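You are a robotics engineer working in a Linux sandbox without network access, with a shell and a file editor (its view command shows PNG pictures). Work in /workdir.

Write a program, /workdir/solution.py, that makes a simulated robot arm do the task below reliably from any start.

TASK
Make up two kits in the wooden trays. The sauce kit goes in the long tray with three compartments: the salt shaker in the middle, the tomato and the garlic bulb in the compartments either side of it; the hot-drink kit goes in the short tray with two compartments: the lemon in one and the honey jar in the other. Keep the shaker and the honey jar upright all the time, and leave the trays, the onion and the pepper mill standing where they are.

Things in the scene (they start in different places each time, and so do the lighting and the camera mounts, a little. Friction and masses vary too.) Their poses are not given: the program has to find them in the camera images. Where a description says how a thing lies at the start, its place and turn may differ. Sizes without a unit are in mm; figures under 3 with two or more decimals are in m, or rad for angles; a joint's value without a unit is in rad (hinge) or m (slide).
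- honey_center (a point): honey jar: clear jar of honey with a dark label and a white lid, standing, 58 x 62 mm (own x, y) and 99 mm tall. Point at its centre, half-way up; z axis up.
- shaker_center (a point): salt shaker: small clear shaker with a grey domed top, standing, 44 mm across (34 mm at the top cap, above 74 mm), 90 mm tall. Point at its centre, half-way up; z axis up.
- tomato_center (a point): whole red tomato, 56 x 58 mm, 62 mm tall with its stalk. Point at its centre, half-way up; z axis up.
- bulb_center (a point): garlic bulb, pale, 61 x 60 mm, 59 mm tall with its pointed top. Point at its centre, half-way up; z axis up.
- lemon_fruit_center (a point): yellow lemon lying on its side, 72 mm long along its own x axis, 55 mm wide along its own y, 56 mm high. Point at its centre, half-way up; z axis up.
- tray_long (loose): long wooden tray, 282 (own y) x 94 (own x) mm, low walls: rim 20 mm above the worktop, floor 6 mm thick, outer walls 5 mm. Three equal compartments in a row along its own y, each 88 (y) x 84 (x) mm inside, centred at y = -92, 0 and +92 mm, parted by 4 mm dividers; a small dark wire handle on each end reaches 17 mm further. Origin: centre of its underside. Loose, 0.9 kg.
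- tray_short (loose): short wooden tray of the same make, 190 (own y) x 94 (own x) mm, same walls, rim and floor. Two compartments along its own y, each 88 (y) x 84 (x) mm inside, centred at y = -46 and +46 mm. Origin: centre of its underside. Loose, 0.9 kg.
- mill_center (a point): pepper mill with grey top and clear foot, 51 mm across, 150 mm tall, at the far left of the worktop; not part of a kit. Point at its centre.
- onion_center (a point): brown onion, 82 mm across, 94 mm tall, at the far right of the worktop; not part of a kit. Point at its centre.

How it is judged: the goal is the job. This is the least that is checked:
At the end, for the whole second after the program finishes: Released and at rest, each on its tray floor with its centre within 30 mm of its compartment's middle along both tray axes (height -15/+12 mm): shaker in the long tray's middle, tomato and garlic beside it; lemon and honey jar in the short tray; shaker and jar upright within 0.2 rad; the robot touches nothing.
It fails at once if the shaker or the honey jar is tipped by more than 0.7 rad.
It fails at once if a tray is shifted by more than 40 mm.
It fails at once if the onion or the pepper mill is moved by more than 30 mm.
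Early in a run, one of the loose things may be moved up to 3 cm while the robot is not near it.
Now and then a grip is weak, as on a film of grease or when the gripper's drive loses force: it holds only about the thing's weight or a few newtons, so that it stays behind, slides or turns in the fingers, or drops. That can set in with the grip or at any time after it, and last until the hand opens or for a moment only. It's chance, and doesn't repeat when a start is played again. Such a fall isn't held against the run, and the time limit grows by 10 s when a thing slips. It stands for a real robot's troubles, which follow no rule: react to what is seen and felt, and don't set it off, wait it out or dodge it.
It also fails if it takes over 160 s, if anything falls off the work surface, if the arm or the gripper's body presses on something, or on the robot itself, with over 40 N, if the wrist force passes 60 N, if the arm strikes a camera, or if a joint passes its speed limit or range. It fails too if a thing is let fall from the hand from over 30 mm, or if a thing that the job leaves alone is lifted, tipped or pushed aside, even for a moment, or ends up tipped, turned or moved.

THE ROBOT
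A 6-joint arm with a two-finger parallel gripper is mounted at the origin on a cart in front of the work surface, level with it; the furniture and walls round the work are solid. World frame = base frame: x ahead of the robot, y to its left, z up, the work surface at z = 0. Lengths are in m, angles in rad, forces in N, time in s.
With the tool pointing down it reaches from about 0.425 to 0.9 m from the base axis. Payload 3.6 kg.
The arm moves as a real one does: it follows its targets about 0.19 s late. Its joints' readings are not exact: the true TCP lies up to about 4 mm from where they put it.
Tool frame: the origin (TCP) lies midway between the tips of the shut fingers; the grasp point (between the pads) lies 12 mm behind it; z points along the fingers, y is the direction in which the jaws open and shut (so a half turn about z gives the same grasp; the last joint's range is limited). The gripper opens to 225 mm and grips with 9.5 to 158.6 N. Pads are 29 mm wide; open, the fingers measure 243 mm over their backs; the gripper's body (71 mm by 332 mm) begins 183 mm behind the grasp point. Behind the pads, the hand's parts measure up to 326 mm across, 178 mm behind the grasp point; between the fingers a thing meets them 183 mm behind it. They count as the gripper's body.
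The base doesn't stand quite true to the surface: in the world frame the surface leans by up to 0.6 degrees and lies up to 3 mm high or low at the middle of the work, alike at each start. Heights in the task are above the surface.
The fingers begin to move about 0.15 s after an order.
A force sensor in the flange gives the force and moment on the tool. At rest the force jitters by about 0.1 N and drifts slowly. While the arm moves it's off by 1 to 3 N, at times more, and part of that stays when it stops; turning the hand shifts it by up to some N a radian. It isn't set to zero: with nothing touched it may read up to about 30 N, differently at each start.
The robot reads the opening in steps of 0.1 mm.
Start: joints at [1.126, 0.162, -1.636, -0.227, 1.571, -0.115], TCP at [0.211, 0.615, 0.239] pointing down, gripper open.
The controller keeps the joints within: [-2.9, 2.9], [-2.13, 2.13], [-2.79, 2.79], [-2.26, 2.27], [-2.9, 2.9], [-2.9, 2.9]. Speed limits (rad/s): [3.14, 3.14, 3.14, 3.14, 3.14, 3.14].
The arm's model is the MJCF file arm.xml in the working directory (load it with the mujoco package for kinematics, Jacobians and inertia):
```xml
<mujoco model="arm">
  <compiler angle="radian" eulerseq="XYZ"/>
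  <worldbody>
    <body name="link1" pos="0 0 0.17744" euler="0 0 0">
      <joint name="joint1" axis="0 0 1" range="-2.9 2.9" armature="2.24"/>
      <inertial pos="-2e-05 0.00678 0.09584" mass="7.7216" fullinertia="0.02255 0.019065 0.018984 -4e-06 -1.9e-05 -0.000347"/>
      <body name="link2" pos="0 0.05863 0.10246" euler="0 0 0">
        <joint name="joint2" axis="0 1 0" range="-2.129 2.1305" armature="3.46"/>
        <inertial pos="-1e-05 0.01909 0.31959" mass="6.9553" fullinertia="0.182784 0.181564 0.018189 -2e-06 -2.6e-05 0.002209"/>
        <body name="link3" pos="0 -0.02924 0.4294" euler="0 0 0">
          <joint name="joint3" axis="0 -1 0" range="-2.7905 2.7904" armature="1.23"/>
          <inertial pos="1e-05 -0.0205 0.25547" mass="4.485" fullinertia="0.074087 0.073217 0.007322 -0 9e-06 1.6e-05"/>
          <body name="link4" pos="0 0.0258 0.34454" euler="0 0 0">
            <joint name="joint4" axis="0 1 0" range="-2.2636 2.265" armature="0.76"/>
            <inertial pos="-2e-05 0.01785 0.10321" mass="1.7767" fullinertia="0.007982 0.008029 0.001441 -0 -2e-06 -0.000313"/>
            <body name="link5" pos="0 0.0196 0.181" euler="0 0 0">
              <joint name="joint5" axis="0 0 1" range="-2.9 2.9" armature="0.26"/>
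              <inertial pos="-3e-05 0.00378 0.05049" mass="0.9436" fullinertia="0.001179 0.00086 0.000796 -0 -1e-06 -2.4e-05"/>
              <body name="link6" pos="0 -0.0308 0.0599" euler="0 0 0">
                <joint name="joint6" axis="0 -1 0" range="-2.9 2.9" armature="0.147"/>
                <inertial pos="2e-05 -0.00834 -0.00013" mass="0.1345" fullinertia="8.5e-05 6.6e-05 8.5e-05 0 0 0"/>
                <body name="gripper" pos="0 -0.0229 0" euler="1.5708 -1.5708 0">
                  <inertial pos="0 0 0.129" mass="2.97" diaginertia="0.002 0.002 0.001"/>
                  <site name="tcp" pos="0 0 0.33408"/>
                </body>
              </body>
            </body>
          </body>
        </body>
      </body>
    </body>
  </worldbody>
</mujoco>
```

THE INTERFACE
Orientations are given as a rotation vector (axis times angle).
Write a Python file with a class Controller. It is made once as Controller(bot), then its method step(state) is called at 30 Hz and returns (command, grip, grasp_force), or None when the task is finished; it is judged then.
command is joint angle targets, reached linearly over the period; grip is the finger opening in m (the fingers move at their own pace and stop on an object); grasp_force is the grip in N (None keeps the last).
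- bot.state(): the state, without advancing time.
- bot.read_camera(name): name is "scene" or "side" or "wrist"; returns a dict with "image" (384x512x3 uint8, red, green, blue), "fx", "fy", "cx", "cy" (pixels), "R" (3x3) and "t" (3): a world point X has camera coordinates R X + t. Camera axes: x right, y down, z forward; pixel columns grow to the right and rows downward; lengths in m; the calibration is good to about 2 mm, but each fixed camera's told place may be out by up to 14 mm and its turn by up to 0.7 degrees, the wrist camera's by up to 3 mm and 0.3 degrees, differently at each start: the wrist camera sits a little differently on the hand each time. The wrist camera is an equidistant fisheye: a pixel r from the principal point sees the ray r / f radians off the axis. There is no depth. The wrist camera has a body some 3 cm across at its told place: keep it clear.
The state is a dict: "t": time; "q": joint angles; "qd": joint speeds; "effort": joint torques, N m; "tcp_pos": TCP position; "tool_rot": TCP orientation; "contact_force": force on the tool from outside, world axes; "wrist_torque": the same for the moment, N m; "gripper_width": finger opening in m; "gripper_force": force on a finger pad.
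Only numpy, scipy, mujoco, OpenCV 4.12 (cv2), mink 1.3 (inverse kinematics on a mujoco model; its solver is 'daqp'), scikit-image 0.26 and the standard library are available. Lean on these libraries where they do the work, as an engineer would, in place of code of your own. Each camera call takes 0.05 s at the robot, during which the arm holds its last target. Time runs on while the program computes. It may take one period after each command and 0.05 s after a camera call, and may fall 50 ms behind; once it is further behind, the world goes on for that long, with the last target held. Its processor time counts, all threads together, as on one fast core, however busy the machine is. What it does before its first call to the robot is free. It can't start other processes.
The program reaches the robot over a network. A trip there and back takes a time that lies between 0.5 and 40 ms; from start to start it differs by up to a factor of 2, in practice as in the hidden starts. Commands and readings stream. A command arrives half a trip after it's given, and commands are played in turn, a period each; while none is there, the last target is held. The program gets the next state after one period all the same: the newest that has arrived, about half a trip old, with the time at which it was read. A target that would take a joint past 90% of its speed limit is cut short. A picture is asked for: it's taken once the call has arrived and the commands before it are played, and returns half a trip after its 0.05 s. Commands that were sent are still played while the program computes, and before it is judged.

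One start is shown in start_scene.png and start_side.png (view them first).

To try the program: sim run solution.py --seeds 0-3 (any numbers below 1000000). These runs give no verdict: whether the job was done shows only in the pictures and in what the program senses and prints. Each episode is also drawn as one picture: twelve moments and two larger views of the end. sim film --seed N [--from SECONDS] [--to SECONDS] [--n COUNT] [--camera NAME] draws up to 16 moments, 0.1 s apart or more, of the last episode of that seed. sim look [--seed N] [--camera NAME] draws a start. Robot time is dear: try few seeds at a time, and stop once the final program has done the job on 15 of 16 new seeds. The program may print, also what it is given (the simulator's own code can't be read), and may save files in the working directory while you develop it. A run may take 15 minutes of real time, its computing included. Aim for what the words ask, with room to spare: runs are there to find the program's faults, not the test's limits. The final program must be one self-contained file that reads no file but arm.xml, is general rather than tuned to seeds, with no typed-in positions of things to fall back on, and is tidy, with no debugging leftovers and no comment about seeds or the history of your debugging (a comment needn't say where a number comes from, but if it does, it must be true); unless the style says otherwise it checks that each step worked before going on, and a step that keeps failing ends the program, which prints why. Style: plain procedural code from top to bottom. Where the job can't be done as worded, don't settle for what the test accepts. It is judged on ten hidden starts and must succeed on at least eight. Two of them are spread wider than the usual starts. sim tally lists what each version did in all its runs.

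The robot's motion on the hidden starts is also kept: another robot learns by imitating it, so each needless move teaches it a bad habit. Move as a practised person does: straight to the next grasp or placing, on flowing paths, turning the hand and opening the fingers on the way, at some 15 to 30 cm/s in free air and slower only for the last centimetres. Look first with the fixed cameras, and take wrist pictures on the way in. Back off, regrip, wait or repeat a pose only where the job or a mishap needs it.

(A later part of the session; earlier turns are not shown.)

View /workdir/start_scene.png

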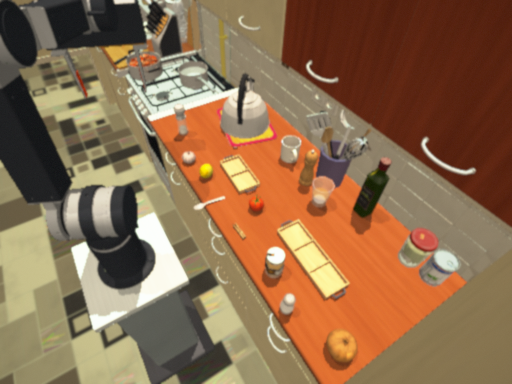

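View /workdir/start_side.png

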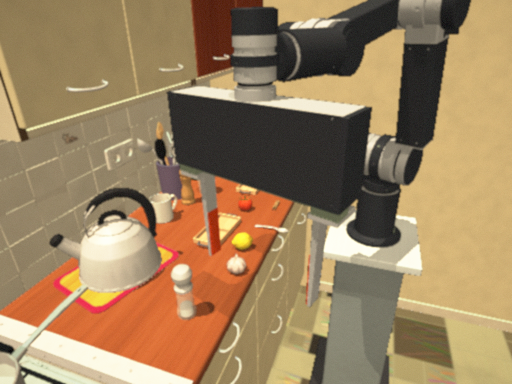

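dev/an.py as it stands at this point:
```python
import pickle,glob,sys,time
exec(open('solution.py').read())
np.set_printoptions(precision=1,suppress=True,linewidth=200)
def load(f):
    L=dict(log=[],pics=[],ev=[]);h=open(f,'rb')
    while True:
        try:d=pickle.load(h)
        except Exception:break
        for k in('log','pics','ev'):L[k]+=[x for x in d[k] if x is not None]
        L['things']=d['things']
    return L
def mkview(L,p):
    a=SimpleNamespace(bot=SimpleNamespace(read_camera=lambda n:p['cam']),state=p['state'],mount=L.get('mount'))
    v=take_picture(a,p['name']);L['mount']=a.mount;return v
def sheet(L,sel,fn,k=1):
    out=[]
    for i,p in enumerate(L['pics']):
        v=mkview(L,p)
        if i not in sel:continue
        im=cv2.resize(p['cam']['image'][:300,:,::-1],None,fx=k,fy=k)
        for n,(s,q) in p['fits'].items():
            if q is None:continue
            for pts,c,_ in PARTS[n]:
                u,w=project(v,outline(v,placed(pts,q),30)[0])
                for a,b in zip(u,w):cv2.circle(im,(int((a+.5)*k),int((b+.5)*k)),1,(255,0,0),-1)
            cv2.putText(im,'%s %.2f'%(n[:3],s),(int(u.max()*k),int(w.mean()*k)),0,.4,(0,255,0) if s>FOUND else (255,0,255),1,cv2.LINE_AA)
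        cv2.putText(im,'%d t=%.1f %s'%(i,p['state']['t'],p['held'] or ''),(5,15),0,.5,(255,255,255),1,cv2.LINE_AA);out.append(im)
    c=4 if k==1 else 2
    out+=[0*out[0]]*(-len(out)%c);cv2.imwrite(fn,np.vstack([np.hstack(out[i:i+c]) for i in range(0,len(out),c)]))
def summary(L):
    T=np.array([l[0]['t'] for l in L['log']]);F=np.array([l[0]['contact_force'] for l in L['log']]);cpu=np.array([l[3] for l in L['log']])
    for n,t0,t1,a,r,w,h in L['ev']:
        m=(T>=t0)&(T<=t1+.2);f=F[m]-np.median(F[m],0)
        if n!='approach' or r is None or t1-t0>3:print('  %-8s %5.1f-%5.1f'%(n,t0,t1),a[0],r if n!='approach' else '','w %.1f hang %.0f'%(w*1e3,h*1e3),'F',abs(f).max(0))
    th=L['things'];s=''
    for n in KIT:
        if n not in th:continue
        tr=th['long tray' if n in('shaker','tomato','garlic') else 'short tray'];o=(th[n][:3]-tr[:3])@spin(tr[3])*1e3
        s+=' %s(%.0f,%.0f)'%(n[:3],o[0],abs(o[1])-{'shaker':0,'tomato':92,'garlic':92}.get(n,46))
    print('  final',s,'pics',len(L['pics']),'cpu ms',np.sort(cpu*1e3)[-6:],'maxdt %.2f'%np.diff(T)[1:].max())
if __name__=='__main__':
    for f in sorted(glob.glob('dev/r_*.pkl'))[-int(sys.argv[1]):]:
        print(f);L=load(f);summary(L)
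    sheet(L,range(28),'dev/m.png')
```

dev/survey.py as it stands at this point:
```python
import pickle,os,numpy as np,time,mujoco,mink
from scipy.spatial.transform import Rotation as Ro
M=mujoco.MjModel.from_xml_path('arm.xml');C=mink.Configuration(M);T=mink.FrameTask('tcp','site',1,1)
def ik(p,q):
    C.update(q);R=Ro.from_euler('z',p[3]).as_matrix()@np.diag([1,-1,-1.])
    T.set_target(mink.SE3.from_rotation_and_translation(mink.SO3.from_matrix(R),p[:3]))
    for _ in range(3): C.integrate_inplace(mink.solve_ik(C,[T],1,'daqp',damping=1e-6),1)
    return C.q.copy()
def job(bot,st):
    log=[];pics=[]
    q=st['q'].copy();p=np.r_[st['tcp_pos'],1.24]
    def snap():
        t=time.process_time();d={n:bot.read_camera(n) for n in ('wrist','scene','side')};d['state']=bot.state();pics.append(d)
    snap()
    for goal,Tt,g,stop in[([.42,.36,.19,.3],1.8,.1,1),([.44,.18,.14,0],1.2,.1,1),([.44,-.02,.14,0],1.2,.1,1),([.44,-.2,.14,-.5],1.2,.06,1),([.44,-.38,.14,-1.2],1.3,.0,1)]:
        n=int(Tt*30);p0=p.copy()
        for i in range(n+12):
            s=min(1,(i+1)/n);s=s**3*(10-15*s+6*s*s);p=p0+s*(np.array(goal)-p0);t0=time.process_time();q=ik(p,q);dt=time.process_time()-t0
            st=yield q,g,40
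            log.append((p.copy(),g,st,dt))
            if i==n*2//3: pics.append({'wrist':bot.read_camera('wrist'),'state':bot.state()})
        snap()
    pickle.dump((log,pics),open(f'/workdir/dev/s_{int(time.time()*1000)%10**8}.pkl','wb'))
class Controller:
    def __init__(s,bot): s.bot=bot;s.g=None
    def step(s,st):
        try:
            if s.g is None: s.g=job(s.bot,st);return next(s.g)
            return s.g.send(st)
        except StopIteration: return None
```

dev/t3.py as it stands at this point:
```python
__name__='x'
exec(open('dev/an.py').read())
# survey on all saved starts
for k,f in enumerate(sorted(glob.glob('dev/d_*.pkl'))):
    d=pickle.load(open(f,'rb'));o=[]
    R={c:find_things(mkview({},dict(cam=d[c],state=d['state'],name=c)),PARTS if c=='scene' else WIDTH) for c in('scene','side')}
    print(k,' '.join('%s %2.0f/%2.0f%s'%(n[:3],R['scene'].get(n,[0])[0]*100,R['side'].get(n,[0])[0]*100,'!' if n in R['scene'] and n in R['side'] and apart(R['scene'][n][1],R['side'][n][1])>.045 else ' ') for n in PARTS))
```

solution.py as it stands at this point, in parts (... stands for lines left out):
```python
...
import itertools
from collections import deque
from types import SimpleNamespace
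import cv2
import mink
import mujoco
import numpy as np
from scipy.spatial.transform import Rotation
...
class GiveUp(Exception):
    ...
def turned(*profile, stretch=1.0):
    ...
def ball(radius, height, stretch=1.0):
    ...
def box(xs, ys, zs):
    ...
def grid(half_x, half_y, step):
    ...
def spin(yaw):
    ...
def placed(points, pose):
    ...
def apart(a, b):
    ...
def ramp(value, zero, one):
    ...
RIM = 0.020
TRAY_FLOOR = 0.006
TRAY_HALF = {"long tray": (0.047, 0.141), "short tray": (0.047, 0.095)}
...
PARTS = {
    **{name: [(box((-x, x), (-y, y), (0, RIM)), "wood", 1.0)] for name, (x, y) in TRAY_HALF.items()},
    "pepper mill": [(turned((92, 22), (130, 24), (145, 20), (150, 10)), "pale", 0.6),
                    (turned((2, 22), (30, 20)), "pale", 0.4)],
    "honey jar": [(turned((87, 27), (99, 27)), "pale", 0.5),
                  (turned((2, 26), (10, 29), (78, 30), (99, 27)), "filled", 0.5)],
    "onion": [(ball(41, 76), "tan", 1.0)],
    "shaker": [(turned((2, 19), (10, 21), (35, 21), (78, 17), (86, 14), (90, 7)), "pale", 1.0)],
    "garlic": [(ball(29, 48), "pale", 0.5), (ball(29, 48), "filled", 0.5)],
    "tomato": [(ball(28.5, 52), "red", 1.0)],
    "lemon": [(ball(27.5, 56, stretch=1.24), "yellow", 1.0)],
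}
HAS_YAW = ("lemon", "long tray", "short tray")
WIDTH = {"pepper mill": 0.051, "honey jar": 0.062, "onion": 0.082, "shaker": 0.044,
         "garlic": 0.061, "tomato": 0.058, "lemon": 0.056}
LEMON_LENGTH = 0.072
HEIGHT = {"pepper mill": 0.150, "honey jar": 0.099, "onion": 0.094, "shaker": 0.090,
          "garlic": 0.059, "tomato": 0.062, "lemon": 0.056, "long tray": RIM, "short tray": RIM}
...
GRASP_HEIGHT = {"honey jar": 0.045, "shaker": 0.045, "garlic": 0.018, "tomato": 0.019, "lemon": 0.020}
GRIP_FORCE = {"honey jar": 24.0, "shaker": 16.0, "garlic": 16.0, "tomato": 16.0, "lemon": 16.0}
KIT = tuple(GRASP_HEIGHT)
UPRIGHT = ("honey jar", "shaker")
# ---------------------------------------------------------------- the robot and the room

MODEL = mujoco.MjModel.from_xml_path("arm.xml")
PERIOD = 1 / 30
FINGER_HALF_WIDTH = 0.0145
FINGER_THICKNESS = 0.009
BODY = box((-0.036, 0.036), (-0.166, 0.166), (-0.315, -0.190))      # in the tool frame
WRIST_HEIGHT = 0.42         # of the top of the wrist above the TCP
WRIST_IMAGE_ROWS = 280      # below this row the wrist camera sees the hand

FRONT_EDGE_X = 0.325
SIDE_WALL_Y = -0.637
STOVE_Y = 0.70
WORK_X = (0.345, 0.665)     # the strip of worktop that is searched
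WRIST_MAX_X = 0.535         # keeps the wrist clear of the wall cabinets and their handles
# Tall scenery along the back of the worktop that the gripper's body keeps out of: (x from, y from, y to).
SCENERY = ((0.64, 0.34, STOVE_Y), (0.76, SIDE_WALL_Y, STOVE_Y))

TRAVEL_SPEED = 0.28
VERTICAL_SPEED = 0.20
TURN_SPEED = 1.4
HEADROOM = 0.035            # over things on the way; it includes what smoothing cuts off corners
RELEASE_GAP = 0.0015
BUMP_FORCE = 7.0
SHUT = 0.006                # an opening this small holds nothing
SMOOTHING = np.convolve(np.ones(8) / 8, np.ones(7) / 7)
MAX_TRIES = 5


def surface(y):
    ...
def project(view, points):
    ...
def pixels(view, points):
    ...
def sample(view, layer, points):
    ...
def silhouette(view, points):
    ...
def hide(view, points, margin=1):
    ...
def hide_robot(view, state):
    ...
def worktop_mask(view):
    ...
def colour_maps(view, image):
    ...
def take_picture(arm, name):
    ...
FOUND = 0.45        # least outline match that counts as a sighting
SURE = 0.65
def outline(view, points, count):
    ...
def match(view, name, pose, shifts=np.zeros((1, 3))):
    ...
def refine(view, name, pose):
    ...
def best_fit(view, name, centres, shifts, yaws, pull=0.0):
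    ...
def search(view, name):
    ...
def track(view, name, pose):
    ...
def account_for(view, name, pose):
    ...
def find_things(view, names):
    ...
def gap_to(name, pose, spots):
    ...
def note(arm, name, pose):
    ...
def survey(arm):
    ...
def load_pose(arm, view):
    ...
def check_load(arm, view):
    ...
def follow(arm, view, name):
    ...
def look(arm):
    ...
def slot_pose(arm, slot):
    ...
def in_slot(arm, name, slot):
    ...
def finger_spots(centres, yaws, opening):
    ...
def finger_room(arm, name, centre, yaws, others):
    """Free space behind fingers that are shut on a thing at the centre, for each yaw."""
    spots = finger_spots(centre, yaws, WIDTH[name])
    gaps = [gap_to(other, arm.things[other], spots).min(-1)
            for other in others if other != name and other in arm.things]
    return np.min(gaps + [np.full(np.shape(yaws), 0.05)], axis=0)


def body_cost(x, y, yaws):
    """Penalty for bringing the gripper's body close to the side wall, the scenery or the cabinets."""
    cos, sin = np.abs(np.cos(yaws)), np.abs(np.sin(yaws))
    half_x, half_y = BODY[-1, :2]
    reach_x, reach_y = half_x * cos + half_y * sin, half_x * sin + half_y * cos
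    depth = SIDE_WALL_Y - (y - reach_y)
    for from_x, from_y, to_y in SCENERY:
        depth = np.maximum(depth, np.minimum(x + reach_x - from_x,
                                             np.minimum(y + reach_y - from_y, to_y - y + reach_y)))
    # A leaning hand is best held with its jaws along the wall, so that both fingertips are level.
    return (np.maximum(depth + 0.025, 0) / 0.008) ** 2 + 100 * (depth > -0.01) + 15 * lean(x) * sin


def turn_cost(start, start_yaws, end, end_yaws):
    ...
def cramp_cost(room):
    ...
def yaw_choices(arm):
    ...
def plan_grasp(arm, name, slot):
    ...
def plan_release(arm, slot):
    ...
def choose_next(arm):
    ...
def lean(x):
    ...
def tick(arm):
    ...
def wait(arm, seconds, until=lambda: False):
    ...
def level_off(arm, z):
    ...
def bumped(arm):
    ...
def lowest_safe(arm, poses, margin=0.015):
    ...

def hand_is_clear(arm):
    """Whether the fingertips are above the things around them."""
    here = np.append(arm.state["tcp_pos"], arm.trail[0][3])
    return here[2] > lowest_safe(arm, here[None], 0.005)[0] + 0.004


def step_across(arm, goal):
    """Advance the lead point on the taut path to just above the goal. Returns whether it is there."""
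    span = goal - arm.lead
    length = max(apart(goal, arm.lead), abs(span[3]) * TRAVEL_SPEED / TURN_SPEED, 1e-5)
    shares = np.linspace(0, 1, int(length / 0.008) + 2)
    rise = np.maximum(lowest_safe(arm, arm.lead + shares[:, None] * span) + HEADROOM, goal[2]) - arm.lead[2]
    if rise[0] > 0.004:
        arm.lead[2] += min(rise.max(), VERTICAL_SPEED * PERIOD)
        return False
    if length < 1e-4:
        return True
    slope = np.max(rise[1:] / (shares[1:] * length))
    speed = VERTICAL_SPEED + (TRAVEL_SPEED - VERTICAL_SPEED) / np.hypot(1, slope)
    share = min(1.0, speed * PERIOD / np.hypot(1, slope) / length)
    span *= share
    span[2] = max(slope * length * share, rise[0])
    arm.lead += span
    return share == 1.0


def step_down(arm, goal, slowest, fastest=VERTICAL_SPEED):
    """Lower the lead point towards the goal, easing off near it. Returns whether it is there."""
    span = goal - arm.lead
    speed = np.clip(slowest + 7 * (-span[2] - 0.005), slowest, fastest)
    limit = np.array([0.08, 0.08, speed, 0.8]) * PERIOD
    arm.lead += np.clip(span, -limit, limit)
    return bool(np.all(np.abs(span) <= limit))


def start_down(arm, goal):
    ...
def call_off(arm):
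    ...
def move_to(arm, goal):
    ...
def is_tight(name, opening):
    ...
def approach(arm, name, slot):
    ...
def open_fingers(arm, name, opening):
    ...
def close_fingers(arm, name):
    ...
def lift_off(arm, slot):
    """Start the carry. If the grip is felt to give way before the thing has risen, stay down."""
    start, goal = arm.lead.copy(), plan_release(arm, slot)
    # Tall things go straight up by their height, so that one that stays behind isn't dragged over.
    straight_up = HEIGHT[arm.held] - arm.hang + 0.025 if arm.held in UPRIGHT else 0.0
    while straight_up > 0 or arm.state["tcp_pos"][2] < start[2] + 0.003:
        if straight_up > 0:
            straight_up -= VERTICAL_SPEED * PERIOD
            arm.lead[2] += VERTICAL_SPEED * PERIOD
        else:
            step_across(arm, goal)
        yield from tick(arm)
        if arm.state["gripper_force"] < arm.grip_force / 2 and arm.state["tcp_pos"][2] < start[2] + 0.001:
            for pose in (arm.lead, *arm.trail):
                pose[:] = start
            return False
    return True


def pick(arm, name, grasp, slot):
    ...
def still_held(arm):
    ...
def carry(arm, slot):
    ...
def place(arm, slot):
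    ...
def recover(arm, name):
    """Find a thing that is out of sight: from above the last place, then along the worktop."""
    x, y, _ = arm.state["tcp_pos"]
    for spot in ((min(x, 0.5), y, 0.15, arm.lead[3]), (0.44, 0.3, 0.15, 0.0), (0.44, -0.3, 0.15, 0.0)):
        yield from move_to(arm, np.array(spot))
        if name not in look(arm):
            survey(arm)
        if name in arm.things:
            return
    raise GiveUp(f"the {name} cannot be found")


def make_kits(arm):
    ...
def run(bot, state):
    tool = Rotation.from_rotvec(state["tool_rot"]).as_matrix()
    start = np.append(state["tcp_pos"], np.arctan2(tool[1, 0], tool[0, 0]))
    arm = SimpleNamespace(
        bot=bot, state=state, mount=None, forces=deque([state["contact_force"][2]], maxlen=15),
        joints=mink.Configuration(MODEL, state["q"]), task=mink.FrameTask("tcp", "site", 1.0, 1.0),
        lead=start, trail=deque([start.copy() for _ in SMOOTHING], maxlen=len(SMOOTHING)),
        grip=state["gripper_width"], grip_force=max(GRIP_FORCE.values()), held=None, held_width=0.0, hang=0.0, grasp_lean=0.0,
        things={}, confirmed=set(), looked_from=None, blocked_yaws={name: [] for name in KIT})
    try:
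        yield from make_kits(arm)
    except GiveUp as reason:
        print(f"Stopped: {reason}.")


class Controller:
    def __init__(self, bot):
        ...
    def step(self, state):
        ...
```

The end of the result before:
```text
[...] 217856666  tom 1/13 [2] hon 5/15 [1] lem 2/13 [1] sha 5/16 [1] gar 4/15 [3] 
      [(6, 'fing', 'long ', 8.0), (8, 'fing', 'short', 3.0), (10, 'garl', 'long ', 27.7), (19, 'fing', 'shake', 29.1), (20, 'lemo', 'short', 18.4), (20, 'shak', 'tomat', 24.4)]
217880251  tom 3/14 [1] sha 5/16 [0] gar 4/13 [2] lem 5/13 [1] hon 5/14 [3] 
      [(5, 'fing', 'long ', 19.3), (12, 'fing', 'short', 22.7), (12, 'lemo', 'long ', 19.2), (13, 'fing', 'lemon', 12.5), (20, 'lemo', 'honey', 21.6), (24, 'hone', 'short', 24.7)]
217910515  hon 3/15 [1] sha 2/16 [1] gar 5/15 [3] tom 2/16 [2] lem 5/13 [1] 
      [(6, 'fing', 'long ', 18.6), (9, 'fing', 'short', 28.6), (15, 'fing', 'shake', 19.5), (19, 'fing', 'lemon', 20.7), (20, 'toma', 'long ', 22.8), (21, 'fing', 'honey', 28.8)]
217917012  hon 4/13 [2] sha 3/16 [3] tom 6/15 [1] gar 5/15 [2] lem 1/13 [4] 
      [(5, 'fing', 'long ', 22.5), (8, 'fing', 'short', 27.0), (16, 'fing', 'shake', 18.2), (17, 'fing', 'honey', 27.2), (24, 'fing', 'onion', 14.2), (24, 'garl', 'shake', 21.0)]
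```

```bash
cd /workdir; python - <<'E'
__name__='x'
exec(open('dev/an.py').read())
L=load('dev/r_217741007.pkl');summary(L)
for l in L['log'][-45::2]+L['log'][-1:]:
    s=l[0];R=Rotation.from_rotvec(s['tool_rot']).as_matrix();B=BODY@R.T+s['tcp_pos'];k=B[:,1].argmin()
    print(round(s['t'],2),s['tcp_pos']*1e3,'yaw %.2f'%np.arctan2(R[1,0],R[0,0]),l[1]*1e3,B[k]*1e3,s['contact_force'])
print({k:v*1e3 for k,v in L['things'].items()})
sheet(L,range(16,24),'dev/m.png')
for f in sorted(glob.glob('dev/r_*.pkl')):
    L=load(f);B=np.vstack([BODY@Rotation.from_rotvec(l[0]['tool_rot']).as_matrix().T+l[0]['tcp_pos'] for l in L['log']]);print(f,B[B[:,1].argmin()]*1e3)
E
```

```bash
cd /workdir; sim film --seed 11 --from 27.6 --to 28.4 --n 4; ls -t pics | head -3; cp pics/$(ls -t pics | head -1) dev/b.png
```

View /workdir/dev/b.png

```text
  pick       2.4-  5.6 tomato True w 54.6 hang 19 F [5.  3.6 9. ]
  place      5.6-  7.7 ('long tray', -0.092) True w 57.5 hang 0 F [2.1 4.1 4.7]
  pick       9.0- 10.5 garlic True w 55.4 hang 18 F [3.2 2.4 4.6]
  place     10.5- 12.1 ('long tray', 0.092) True w 58.4 hang 0 F [3.3 1.7 3.7]
  pick      13.3- 15.0 honey jar True w 57.5 hang 45 F [3.7 3.8 7.6]
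  place     15.0- 17.3 ('short tray', 0.046) True w 60.3 hang 0 F [2.6 3.6 3.9]
  pick      19.6- 21.9 lemon True w 53.2 hang 20 F [2.  2.6 5.7]
  place     21.9- 24.2 ('short tray', -0.046) True w 56.0 hang 0 F [1.7 2.8 4.6]
  pick      25.3- 26.9 shaker True w 36.3 hang 45 F [3.3 2.1 5. ]
  final  hon(1,0) gar(-2,4) tom(-1,0) lem(2,-0) pics 24 cpu ms [  66.3   69.    80.    86.8  122.3 1179.4] maxdt 0.09
26.88 [ 391.8 -284.    50. ] yaw 1.01 [ 397.3 -280.5  126.2 1012.8] [ 515.7 -404.7  363.3] [-12.    7.  -12.3]
26.95 [ 391.6 -283.8   56.5] yaw 1.01 [ 401.3 -266.6  136.3 1012.8] [ 515.7 -404.7  369.7] [-10.9   6.6 -10.5]
27.02 [ 391.9 -284.1   65.8] yaw 1.01 [ 405.4 -252.8  146.6 1012.8] [ 515.9 -405.   379.1] [-10.2   6.8  -9.6]
27.08 [ 392.1 -284.4   76.8] yaw 1.01 [ 409.4 -239.2  157.1 1012.8] [ 516.  -405.1  390.1] [-10.5   5.2  -9.2]
27.2 [ 392.8 -282.5   97.7] yaw 1.02 [ 413.6 -224.8  166.7 1012.8] [ 517.  -402.6  411.2] [-10.6   6.   -6.3]
27.27 [ 393.8 -279.9  107.5] yaw 1.02 [ 417.8 -210.5  176.4 1012.8] [ 517.8 -399.7  421.1] [-10.7   4.9  -7.4]
27.33 [ 395.1 -274.9  116.2] yaw 1.02 [ 421.9 -196.6  186.6 1012.8] [ 519.2 -394.8  429.7] [-11.7   3.9  -9.6]
27.4 [ 397.4 -267.   125.5] yaw 1.02 [ 427.1 -178.7  187.3 1012.8] [ 521.6 -387.1  438.9] [-11.2   4.5  -9.1]
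27.47 [ 400.7 -256.8  135.4] yaw 1.02 [ 432.4 -160.8  187.3 1012.8] [ 524.9 -376.9  448.9] [-11.4   5.   -8.9]
27.53 [ 404.5 -244.8  145.4] yaw 1.02 [ 437.6 -142.9  187.3 1012.8] [ 528.8 -364.8  458.8] [-10.8   5.9  -7.9]
27.6 [ 408.7 -231.6  154.8] yaw 1.02 [ 442.9 -125.   187.2 1012.8] [ 533.  -351.5  468.3] [-10.9   4.6  -7.8]
27.67 [ 413.1 -217.6  163.3] yaw 1.02 [ 448.1 -107.1  187.2 1012.8] [ 537.4 -337.3  476.9] [-11.1   5.3  -7.3]
27.73 [ 417.8 -202.6  170.2] yaw 1.02 [ 453.4  -89.2  187.2 1012.8] [ 542.  -322.2  483.8] [-11.7   5.3  -7. ]
27.8 [ 422.6 -186.7  175.2] yaw 1.02 [ 458.6  -71.4  187.2 1012.8] [ 546.8 -306.2  488.8] [-11.4   5.5  -6.5]
27.87 [ 427.5 -170.1  178.3] yaw 1.02 [ 463.7  -53.8  184.  1012.8] [ 551.9 -289.5  491.9] [-9.7  6.3 -6.7]
27.93 [ 432.6 -153.   180. ] yaw 1.02 [ 468.9  -36.2  180.9 1012.8] [ 557.  -272.3  493.6] [-11.1   6.   -7.5]
28.0 [ 437.7 -135.5  180.7] yaw 1.02 [ 474.   -18.7  177.7 1012.8] [ 562.3 -254.8  494.3] [-10.9   7.3  -8.1]
28.07 [ 442.8 -117.9  181. ] yaw 1.02 [ 479.2   -1.1  174.5 1012.8] [ 567.5 -237.1  494.6] [-10.7   6.3  -7.3]
28.13 [ 447.6 -100.1  181.5] yaw 1.02 [ 484.3   16.5  171.4 1012.8] [ 572.1 -219.1  495.2] [-11.1   6.1  -7.4]
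28.2 [451.6 -82.1 181. ] yaw 1.02 [ 489.5   34.1  168.2 1012.8] [ 576.5 -201.1  494.5] [-11.8   6.8  -7.8]
28.27 [456.1 -64.4 179.3] yaw 1.02 [ 494.6   51.6  165.  1012.8] [ 581.3 -183.4  492.7] [-11.3   6.5  -7.5]
28.33 [461.4 -47.1 177.3] yaw 1.02 [ 499.8   69.2  161.9 1012.8] [ 586.5 -165.9  490.9] [-10.3   5.9  -7.6]
28.4 [466.6 -29.7 174.8] yaw 1.02 [ 505.    86.8  158.7 1012.8] [ 591.6 -148.4  488.4] [-11.2   5.8  -8. ]
28.4 [466.6 -29.7 174.8] yaw 1.02 [ 505.    86.8  158.7 1012.8] [ 591.6 -148.4  488.4] [-11.2   5.8  -8. ]
{'onion': array([ 445.2, -558.8,    3.9,    0. ]), 'short tray': array([ 472.4, -189. ,    2.4,  228.9]), 'long tray': array([ 534. ,  186. ,    0.8, 3072.3]), 'pepper mill': array([418.6, 508. ,  -0.5,   0. ]), 'tomato': array([ 541.3,  278.1,    6.4, 2824.5]), 'garlic': array([ 529.9,   90.3,    7.2, 2566.9]), 'honey jar': array([ 462.4, -143.9,    8.2, 2012. ]), 'lemon': array([ 484.5, -232.9,    8.6,  933.3])}
dev/r_217056867.pkl [ 269.1 -440.9  232.6]
dev/r_217056868.pkl [ 469.3 -508.2  238.7]
dev/r_217056888.pkl [ 559.3 -601.8  272.5]
dev/r_217056931.pkl [ 590.6 -521.5  297.5]
dev/r_217188424.pkl [ 599.6 -609.5  247.8]
dev/r_217215527.pkl [ 560.2 -543.7  279.2]
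dev/r_217740854.pkl [ 519.4 -608.8  311.7]
dev/r_217741007.pkl [ 522.1 -599.   316.4]
dev/r_217741684.pkl [ 568.8 -436.6  234.4]
dev/r_217741807.pkl [ 531.3 -572.9  233.7]
dev/r_217856666.pkl [ 510.6 -564.   229.9]
dev/r_217880251.pkl [ 587.1 -429.8  350.7]
dev/r_217910515.pkl [ 364.3 -544.8  233.7]
dev/r_217917012.pkl [ 449.4 -569.   238. ]
```

```text
picture: /workdir/pics/part_0_11.png
part_0_11.png
film_47_15.png
film_47_14.png
```

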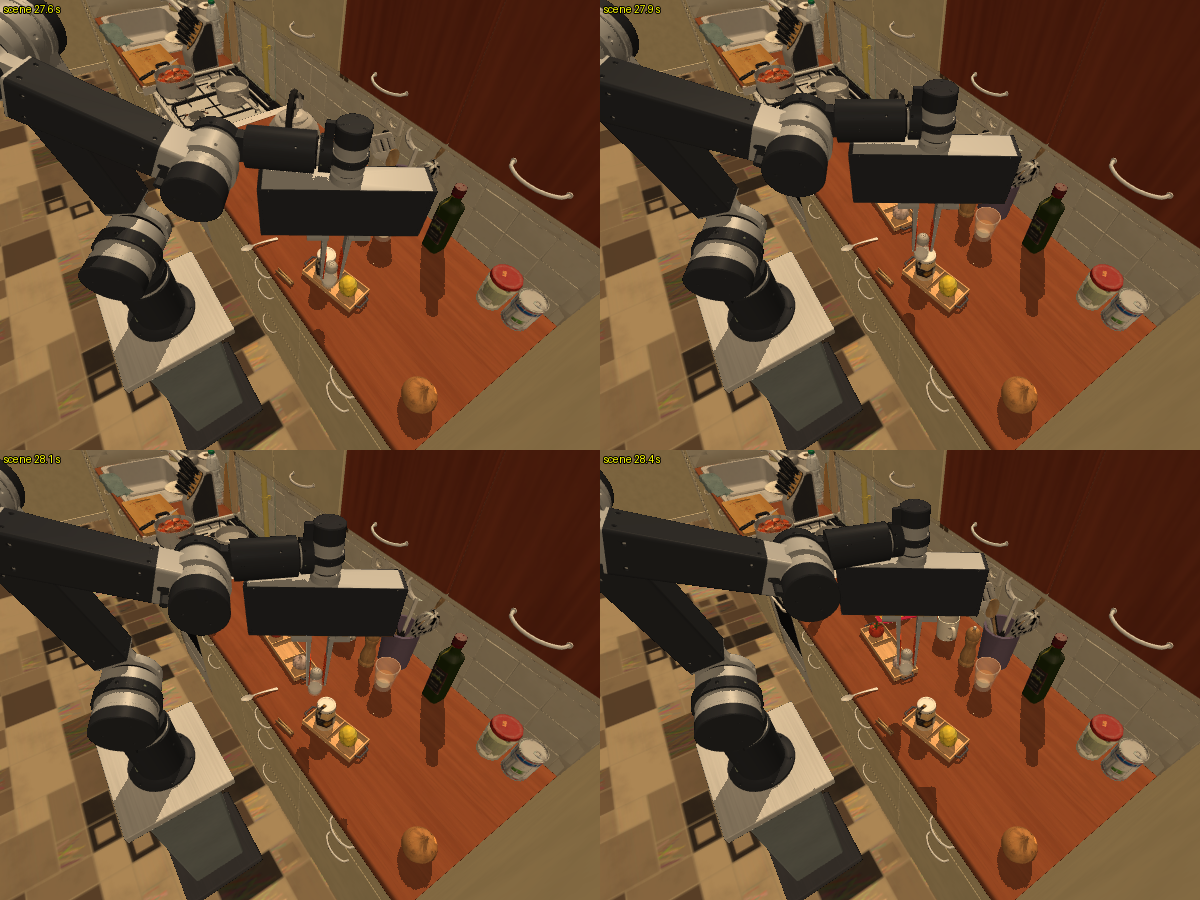

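```bash
cd /workdir; python - <<'E'
__name__='x'
exec(open('dev/an.py').read())
A=[];Wr=[]
for f in sorted(glob.glob('dev/r_*.pkl')):
    L=load(f)
    for l in L['log']:
        R=Rotation.from_rotvec(l[0]['tool_rot']).as_matrix();A.append(BODY@R.T+l[0]['tcp_pos']);Wr.append(l[0]['tcp_pos']-.43*R[:,2])
A=np.vstack(A);Wr=np.array(Wr)
for y in np.arange(-.6,.5,.1):
    m=(A[:,1]>=y)&(A[:,1]<y+.1);w=(Wr[:,1]>=y)&(Wr[:,1]<y+.1)&(Wr[:,2]>.55)
    print(round(y,1),[int(A[m&(A[:,0]>x),2].max(initial=0)*1e3) for x in(.6,.63,.66,.69)],'wrist x',int(Wr[w,0].max(initial=0)*1e3))
s=open('dev/survey.py').read()
a=s.index('def job');b=s.index('class Controller')
s=s[:a]+'''def job(bot,st):
    q=st['q'].copy();p=np.r_[st['tcp_pos'],1.24]
    def go(goal,Tt,w=0):
        nonlocal p,q,st
        n=int(Tt*30);p0=p.copy()
        for i in range(n+w):
            s=min(1,(i+1)/n);s=s**3*(10-15*s+6*s*s);p=p0+s*(np.array(goal)-p0);q=ik(p,q)
            st=yield q,0,20
    yield from go([.40,.40,.18,1.57],1.3)
    for x,y in[(.53,.3),(.53,.05),(.53,-.1),(.53,-.4)]:
        yield from go([.42,y,.135,1.57],1.0)
        yield from go([x,y,.135,1.57],.8,10)
        f0=st['contact_force'][2];L=[]
        while p[2]<.2:
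            p[2]+=.006/30;q=ik(p,q);st=yield q,0,20
            L.append((round(st['tcp_pos'][2]*1e3,1),round(st['contact_force'][2]-f0,1)))
            if L[-1][1]<-3:p[2]-=.004;break
        print(x,y,[tuple(map(float,l)) for l in L[-3:]])
        yield from go([x,y,.135,1.57],.5)
        yield from go([.42,y,.135,1.57],.6)
'''+s[b:]
open('dev/probe.py','w').write(s)
E
sim run dev/probe.py --seeds 1
```

```text
-0.6 [452, 452, 0, 0] wrist x 0
-0.5 [477, 472, 453, 441] wrist x 512
-0.4 [477, 477, 477, 417] wrist x 528
-0.3 [475, 475, 475, 450] wrist x 534
-0.2 [495, 462, 459, 450] wrist x 534
-0.1 [489, 471, 462, 458] wrist x 534
-0.0 [477, 471, 471, 421] wrist x 533
0.1 [466, 466, 465, 455] wrist x 535
0.2 [472, 466, 446, 409] wrist x 533
0.3 [484, 415, 407, 388] wrist x 510
0.4 [414, 0, 0, 0] wrist x 487
seed 1: ran (34.27 s)
  peaks (forces smoothed over 0.04 s; joint_speed as a share of its limit): {'wrist_N': 13.53, 'joint_speed': 0.35}
  printed:
    0.53 0.3 [(160.0, -1.3), (160.1, -2.2), (160.1, -3.1)]
    0.53 0.05 [(161.0, -2.1), (161.1, -2.7), (161.1, -3.6)]
    0.53 -0.1 [(161.7, -0.8), (161.8, -2.1), (161.8, -3.4)]
    0.53 -0.4 [(163.5, -2.5), (163.5, -2.1), (163.5, -3.1)]
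seed 1 drawn, picture: /workdir/pics/film_48_1.png
1 run
```

```bash
cd /workdir; python - <<'E'
s=open('solution.py').read()
def rep(a,b):
    global s
    assert s.count(a)==1,a
    s=s.replace(a,b)
rep('''# Tall scenery''','''CABINET_X = 0.59            # whatever reaches beyond this has to fit under the wall cabinets,
UNDER_CABINET = 0.150       # which the hand does with its TCP up to this height
# Tall scenery''')
rep('''WRIST_HEIGHT = 0.42 ''','''CAMERA_OFFSET = (0.096, 0.020)      # of the wrist camera, along the tool's x and y
CAMERA_RADIUS = 0.015
WRIST_HEIGHT = 0.42 ''')
rep('RELEASE_GAP =','LEAST_HEADROOM = 0.024\nRELEASE_GAP =')
rep('''def body_cost(x, y, yaws):
    """Penalty for bringing the gripper's body close to the side wall, the scenery or the cabinets."""
    cos, sin = np.abs(np.cos(yaws)), np.abs(np.sin(yaws))
    half_x, half_y = BODY[-1, :2]
    reach_x, reach_y = half_x * cos + half_y * sin, half_x * sin + half_y * cos
''','''def body_reach(yaws):
    """How far the gripper's body sticks out from the TCP along the world's x and y."""
    cos, sin = np.abs(np.cos(yaws)), np.abs(np.sin(yaws))
    half_x, half_y = BODY[-1, :2]
    return half_x * cos + half_y * sin, half_x * sin + half_y * cos


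def body_cost(x, y, yaws):
    """Penalty for bringing the gripper's body close to the side wall, the scenery or the cabinets."""
    reach_x, reach_y = body_reach(yaws)
''')
rep('''    # A leaning hand is best held with its jaws along the wall, so that both fingertips are level.
    return (np.maximum(depth + 0.025, 0) / 0.008) ** 2 + 100 * (depth > -0.01) + 15 * lean(x) * sin
''','''    # A leaning hand is best held with its jaws along the cabinets, so that both fingertips are level.
    uneven = lean(x) * np.abs(np.sin(yaws))
    return (np.maximum(depth + 0.025, 0) / 0.008) ** 2 + 100 * (depth > -0.01) + 15 * uneven
''')
a=s.index('def step_across(');b=s.index('def step_down(')
s=s[:a]+'''def ceiling(poses):
    """Greatest height of the TCP for each pose. It slopes down to where the hand is under the cabinets."""
    x, y, _, yaws = poses.T
    camera = CAMERA_OFFSET[0] * np.cos(yaws) + CAMERA_OFFSET[1] * np.sin(yaws) + CAMERA_RADIUS
    reach = np.maximum(body_reach(yaws)[0], camera)
    return surface(y) + UNDER_CABINET - reach * lean(x) + np.maximum(CABINET_X - x - reach, 0)


def leg_length(start, end):
    """Length of a horizontal move, stretched if its turn takes longer than its travel."""
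    return max(apart(start, end), abs(end[3] - start[3]) * TRAVEL_SPEED / TURN_SPEED, 1e-6)


def poses_along(corners, distances=None):
    """Distances along a route and the poses there; without distances, closely spaced ones."""
    marks = np.cumsum([0] + [leg_length(*leg) for leg in itertools.pairwise(corners)])
    if distances is None:
        distances = np.linspace(0, marks[-1], int(marks[-1] / 0.008) + 2)
    return distances, np.stack([np.interp(distances, marks, axis) for axis in np.transpose(corners)], -1)


def plan_detour(arm, goal):
    """No waypoint if the straight way fits under the cabinets; else the best one round the obstacle."""
    def cost(waypoints, margin):
        distances, poses = poses_along([arm.lead, *waypoints, goal])
        squeeze = np.maximum(lowest_safe(arm, poses, margin) + LEAST_HEADROOM - ceiling(poses), 0)
        return distances[-1] + 1000 * squeeze.sum() * distances[1], squeeze.any()

    if apart(arm.lead, goal) < 0.03 or not cost([], 0.015)[1]:
        return []
    choices = [[]] + [[np.append(x, (arm.lead + share * (goal - arm.lead))[1:])]
                      for x in (0.385, 0.43, 0.475, 0.52) for share in (0.05, 0.3, 0.5, 0.7, 0.95)]
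    return min(choices, key=lambda waypoints: cost(waypoints, 0.025)[0])


def step_across(arm, goal):
    """Advance the lead point on the taut path to just above the goal. Returns whether it is there."""
    if goal is not arm.goal:
        arm.goal, arm.waypoints = goal, plan_detour(arm, goal)
    corners = [arm.lead.copy(), *arm.waypoints, goal]
    distances, poses = poses_along(corners)
    wanted = np.maximum(lowest_safe(arm, poses) + HEADROOM, goal[2])
    rise = np.minimum(wanted, ceiling(poses)) - arm.lead[2]
    if rise[0] > 0.004:
        step, climb = 0.0, min(rise.max(), VERTICAL_SPEED * PERIOD)
    else:
        slope = np.max(rise[1:] / distances[1:])
        speed = VERTICAL_SPEED + (TRAVEL_SPEED - VERTICAL_SPEED) / np.hypot(1, slope)
        step = distances[-1] if distances[-1] < 1e-4 else min(distances[-1], speed * PERIOD / np.hypot(1, slope))
        climb = max(slope * step, rise[0], -VERTICAL_SPEED * PERIOD)
    arm.lead[:] = poses_along(corners, step)[1]
    arm.lead[2] = min(corners[0][2] + climb, ceiling(arm.lead))
    if step >= leg_length(*corners[:2]):
        arm.waypoints = []
    return step == distances[-1]


'''+s[b:]
rep('lead=start, trail','goal=None, waypoints=[], lead=start, trail')
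rep("((min(x, 0.5), y, 0.15, arm.lead[3]), (0.44, 0.3, 0.15, 0.0), (0.44, -0.3, 0.15, 0.0))","((min(x, 0.5), y, 0.14, arm.lead[3]), (0.44, 0.3, 0.14, 0.0), (0.44, -0.3, 0.14, 0.0))")
open('solution.py','w').write(s)
E
python - <<'E'
__name__='x'
exec(open('/workdir/dev/an.py').read())
L=load('dev/r_217741007.pkl')
for l in L['log']:
    s=l[0]
    if 3.4<s['t']<5.7:print(round(s['t'],2),s['tcp_pos']*1e3,round(l[2]*1e3),round(s['gripper_width']*1e3,1),round(s['gripper_force'],1))
E
```

```text
3.43 [492.4 390.1  19.5] 0 63.0 0.0
3.47 [492.4 390.1  19.4] 0 58.5 0.0
3.5 [492.3 390.   19.3] 0 54.7 18.5
3.53 [492.3 390.   19.3] 0 54.6 16.0
3.57 [492.3 390.   19.3] 0 54.6 16.0
3.6 [492.3 390.   19.3] 0 54.6 16.0
3.63 [492.3 390.   19.3] 0 54.6 16.0
3.67 [492.3 390.   19.3] 0 54.6 12.5
3.7 [492.3 390.   19.3] 0 54.9 8.6
3.73 [492.3 390.   19.3] 82 54.9 7.8
3.77 [492.3 390.   19.3] 82 54.9 7.6
3.8 [492.3 390.   19.3] 82 54.9 7.5
3.83 [492.3 390.   19.3] 82 54.9 7.5
3.87 [492.3 390.   19.3] 82 54.9 7.5
3.9 [492.3 390.   19.3] 82 55.4 0.1
3.93 [492.3 390.   19.3] 0 57.8 0.0
3.97 [492.3 390.   19.3] 0 61.2 0.0
4.0 [492.3 390.   19.3] 0 65.3 0.0
4.03 [492.3 390.   19.3] 0 69.5 0.0
4.07 [492.3 390.   19.3] 0 73.8 0.0
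4.1 [492.3 390.   19.3] 0 77.3 0.0
4.13 [492.3 390.   19.3] 0 77.0 0.0
4.17 [492.3 390.   19.3] 0 74.5 0.0
4.2 [492.3 390.   19.3] 0 71.0 0.0
4.23 [492.3 390.   19.3] 0 66.9 0.0
4.27 [492.3 390.   19.3] 0 62.8 0.0
4.3 [492.3 390.   19.3] 0 58.4 0.0
4.33 [492.3 390.   19.3] 0 54.7 17.2
4.37 [492.3 390.   19.3] 0 54.6 16.0
4.4 [492.3 390.   19.3] 0 54.6 16.0
4.43 [492.3 390.   19.3] 0 54.6 16.0
4.47 [492.3 390.   19.3] 0 54.6 16.0
4.5 [492.3 390.   19.3] 0 54.6 16.0
4.53 [492.3 390.   19.3] 82 54.9 6.9
4.57 [492.3 390.   19.3] 82 55.0 4.7
4.6 [492.3 390.   19.3] 82 55.1 4.2
4.63 [492.3 390.   19.3] 82 55.1 4.1
4.67 [492.3 390.   19.3] 82 55.1 4.1
4.7 [492.3 390.   19.3] 82 55.6 0.0
4.73 [492.3 390.   19.3] 0 58.0 0.0
4.77 [492.3 390.   19.3] 0 61.5 0.0
4.8 [492.3 390.   19.3] 0 65.5 0.0
4.83 [492.3 390.   19.3] 0 69.7 0.0
4.87 [492.3 390.   19.3] 0 74.1 0.0
4.9 [492.3 390.   19.3] 0 77.5 0.0
4.93 [492.3 390.   19.3] 0 77.1 0.0
4.97 [492.3 390.   19.3] 0 74.6 0.0
5.0 [492.3 390.   19.3] 0 71.1 0.0
5.03 [492.3 390.   19.3] 0 67.1 0.0
5.07 [492.3 390.   19.3] 0 62.9 0.0
5.1 [492.3 390.   19.3] 0 58.5 0.0
5.13 [492.3 390.   19.3] 0 54.7 18.2
5.17 [492.3 390.   19.3] 0 54.6 16.0
5.2 [492.3 390.   19.3] 0 54.6 16.0
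5.23 [492.3 390.   19.3] 0 54.6 16.0
5.27 [492.3 390.   19.3] 0 54.6 16.0
5.3 [492.3 390.   19.3] 0 54.6 16.0
5.33 [492.3 390.   19.3] 0 54.6 16.0
5.37 [492.3 390.   19.3] 0 54.6 16.0
5.4 [492.3 390.   19.3] 0 54.6 16.0
5.43 [492.3 390.   19.3] 0 54.6 16.0
5.47 [492.1 389.9  19.2] 0 54.6 16.0
5.5 [491.3 389.4  19.3] 0 54.6 16.0
5.53 [489.7 388.4  19.4] 0 54.6 16.0
5.57 [487.8 387.2  20. ] 0 54.6 16.0
5.6 [486.7 386.6  22.1] 0 54.6 16.0
5.63 [486.6 386.3  25.7] 0 54.6 16.0
5.67 [487.  386.1  30.1] 0 54.6 16.0
```

```bash
cd /workdir; sed -i 's|arm.state\["gripper_force"\] < arm.grip_force / 2 and|arm.state["gripper_force"] < 0.7 * arm.grip_force and|' solution.py
cat > dev/stress.py <<'E'
import pickle,glob,sys,time,io,contextlib
exec(open('solution.py').read())
np.set_printoptions(precision=0,suppress=True)
d=pickle.load(open(sorted(glob.glob('dev/d_*.pkl'))[0],'rb'))
def layout(r,wide):
    while True:
        W={'pepper mill':[r.uniform(.39,.48),r.uniform(.5,.57),0,0],'onion':[r.uniform(.4,.52),r.uniform(-.57,-.5),0,0]};W={k:np.array(v,float) for k,v in W.items()}
        for n in ['long tray','short tray',*KIT]:
            for _ in range(300):
                p=np.array([r.uniform(.45,.55+.02*wide),r.uniform(-.33,.3),0,r.normal()*.4] if n in TRAY_HALF else [r.uniform(.375,.54+.02*wide),r.uniform(-.47-.02*wide,.44),0,r.uniform(-3,3)])
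                if n in TRAY_HALF:
                    pts=placed(grid(TRAY_HALF[n][0],TRAY_HALF[n][1]+.017,.01),p)[:,:2];rad=0
                    if pts[:,0].min()<.35 or pts[:,0].max()>.625+.02*wide:continue
                else:
                    pts=p[None,:2];rad=WIDTH[n]/2+.008*(n=='lemon')
                    if np.hypot(*p[:2])<.41:continue
                if all(gap_to(m,q,pts).min()-rad>(.02 if wide else .028) for m,q in W.items()):W[n]=p;break
            else:break
        else:
            for p in W.values():p[2]=surface(p[1])
            return W
def one(seed,wide,drops):
    global look,survey
    r=np.random.default_rng(seed);W=layout(r,wide);A=[None];bias=np.r_[r.uniform(-.02,.02,2),0,0];held=[None,0,0];det=[0]
    def survey(arm):
        A[0]=arm
        for n,p in W.items():
            if n not in arm.things:note(arm,n,p+bias)
    def look(arm):
        s=arm.state;R=Rotation.from_rotvec(s['tool_rot']).as_matrix();seen={}
        for n,p in W.items():
            e=(p[:3]-s['tcp_pos'])@R
            if n!=arm.held and -.12<e[0]<.26 and abs(e[1])<.33:note(arm,n,p+np.r_[r.normal(size=2)*.001,0,0]);seen[n]=.9
        arm.confirmed|=set(seen);arm.looked_from=s['tcp_pos'];return seen
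    c=Controller(None);st=dict(d['state']);D=mujoco.MjData(MODEL);q1=st['q'].copy();q=q1.copy();gq=deque([.225]*4);k=0;m=dict(cab=1,wall=1,wrist=1,fing=(1,),load=(1,),kettle=1);tm=0;qd=0;out=io.StringIO();q6=0
    while k<4000:
        t=time.process_time()
        with contextlib.redirect_stdout(out):res=c.step(st)
        if k:tm=max(tm,time.process_time()-t)
        if res is None:break
        k+=1;q1+=(res[0]-q1)*.25;dq=(q1-q)*.27;q=q+dq;qd=max(qd,abs(dq).max()*30);det[0]+=bool(A[0].waypoints);q6=max(q6,abs(q[5]))
        D.qpos[:]=q;mujoco.mj_kinematics(MODEL,D);p=D.site_xpos[0].copy();R=D.site_xmat[0].reshape(3,3);yaw=np.arctan2(R[1,0],R[0,0])
        gq.append(res[1]);w=st['gripper_width'];w+=np.clip(gq.popleft()-w,-.0045,.0045)
        near=held[0] or next((n for n in KIT if apart(W[n],p)<.012 and p[2]<W[n][2]+HEIGHT[n]-.01),None);f=0
        if near and w<=WIDTH[near]-.002:
            w=WIDTH[near]-.002;f=res[2]
            if not held[0]:held[:]=near,p[2]-W[near][2],yaw-W[near][3]
            W[near]=np.r_[p[:2],p[2]-held[1],yaw-held[2]]
            if drops and W[near][2]>.04 and r.random()<.004:
                while True:
                    g=np.r_[np.clip(p[0]+r.normal()*.05,.36,.62),np.clip(p[1]+r.normal()*.08,-.5,.5),0,r.uniform(-3,3)]
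                    if apart(g,p)>.02 and all(gap_to(n,x,g[:2])>WIDTH[near]/2+.003 for n,x in W.items() if n!=near):break
                g[2]=surface(g[1]);W[near]=g;held[0]=None
        elif held[0]:
            n=held[0];held[0]=None;m['drop']=max(m.get('drop',0),W[n][2]-surface(p[1])-.006);W[n][2]=surface(p[1])+.006
        st=dict(st,t=k/30,q=q,tcp_pos=p,gripper_width=w,gripper_force=f,tool_rot=Rotation.from_matrix(R).as_rotvec())
        B=np.vstack([BODY,box((.081,.111),(.005,.035),(-.308,))])@R.T+p
        m['wall']=min(m['wall'],B[:,1].min()+.637);m['cab']=min(m['cab'],np.maximum(.62-B[:,0],.475+surface(B[:,1])-B[:,2]).min())
        E=np.linspace(B[:8],B[[7,6,5,4,3,2,1,0]],7).reshape(-1,3)
        m['kettle']=min(m['kettle'],np.maximum(np.hypot(E[:,0]-.72,E[:,1]-.46)-.09,E[:,2]-.26).min())
        top=p-.435*R[:,2];m['wrist']=min(m['wrist'],max(.585-top[0]-.038,.475-top[2]))
        sp=finger_spots(p,yaw,w)
        for n,x in W.items():
            if n==held[0] or (n in KIT and apart(x,p)<.013):continue
            e=max(gap_to(n,x,sp).min(),p[2]-x[2]-HEIGHT[n])
            if n not in TRAY_HALF or e<.002:m['fing']=min(m['fing'],(e,n,k))
            if held[0] and not(n in TRAY_HALF and gap_to(n,x,p[:2])==0):
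                h=held[0];ring=placed(PARTS[h][-1][0],W[h]);e=np.maximum(gap_to(n,x,ring[:,:2]),ring[:,2]-x[2]-HEIGHT[n]).min();m['load']=min(m['load'],(e,h,n,k))
    o=out.getvalue();bad=('Both' not in o) or min(m['cab'],m['wall'],m['wrist'],m['kettle'])<.006 or m['fing'][0]<.003 or m['load'][0]<.004 or qd>2.5 or q6>2.85 or m['drop']>.012
    if bad:print(seed,wide,k/30,{a:(round(b*1e3) if not isinstance(b,tuple) else (round(b[0]*1e3),)+b[1:]) for a,b in m.items()},'qd %.1f q6 %.1f'%(qd,q6),repr(o[-120:]))
    return k/30,tm,det[0]>0,bad
if __name__=='__main__':
    a=int(sys.argv[1]);R=np.array([one(s,int(sys.argv[2]),int(sys.argv[3])) for s in range(a,a+int(sys.argv[4]))]);print(sys.argv[1:],'mean/max time %.1f %.1f cpu %.3f detours %d bad %d'%(R[:,0].mean(),R[:,0].max(),R[:,1].max(),R[:,2].sum(),R[:,3].sum()))
E
export OMP_NUM_THREADS=1; (python dev/stress.py 0 0 0 60 & python dev/stress.py 100 1 0 60 & python dev/stress.py 200 0 1 60 & python dev/stress.py 300 1 0 60; wait)
```

```text
['0', '0', '0', '60'] mean/max time 28.9 36.8 cpu 0.070 detours 36 bad 0
['300', '1', '0', '60'] mean/max time 29.1 33.2 cpu 0.072 detours 40 bad 0
['100', '1', '0', '60'] mean/max time 29.7 33.9 cpu 0.077 detours 46 bad 0
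228 0 37.733333333333334 {'cab': 9, 'wall': 55, 'wrist': 12, 'fing': (-4, 'honey jar', 1016), 'load': (8, 'lemon', 'short tray', 1047), 'kettle': 23, 'drop': 7} qd 1.1 q6 2.1 'The shaker slipped out of the fingers.\nThe lemon slipped out of the fingers.\nBoth kits are made up.\n'
240 0 42.266666666666666 {'cab': 22, 'wall': 79, 'wrist': 12, 'fing': (7, 'honey jar', 931), 'load': (4, 'lemon', 'short tray', 1168), 'kettle': 42, 'drop': 7} qd 1.2 q6 2.0 'the fingers.\nThe honey jar slipped out of the fingers.\nThe honey jar slipped out of the fingers.\nBoth kits are made up.\n'
['200', '0', '1', '60'] mean/max time 34.3 50.9 cpu 0.075 detours 39 bad 2
```

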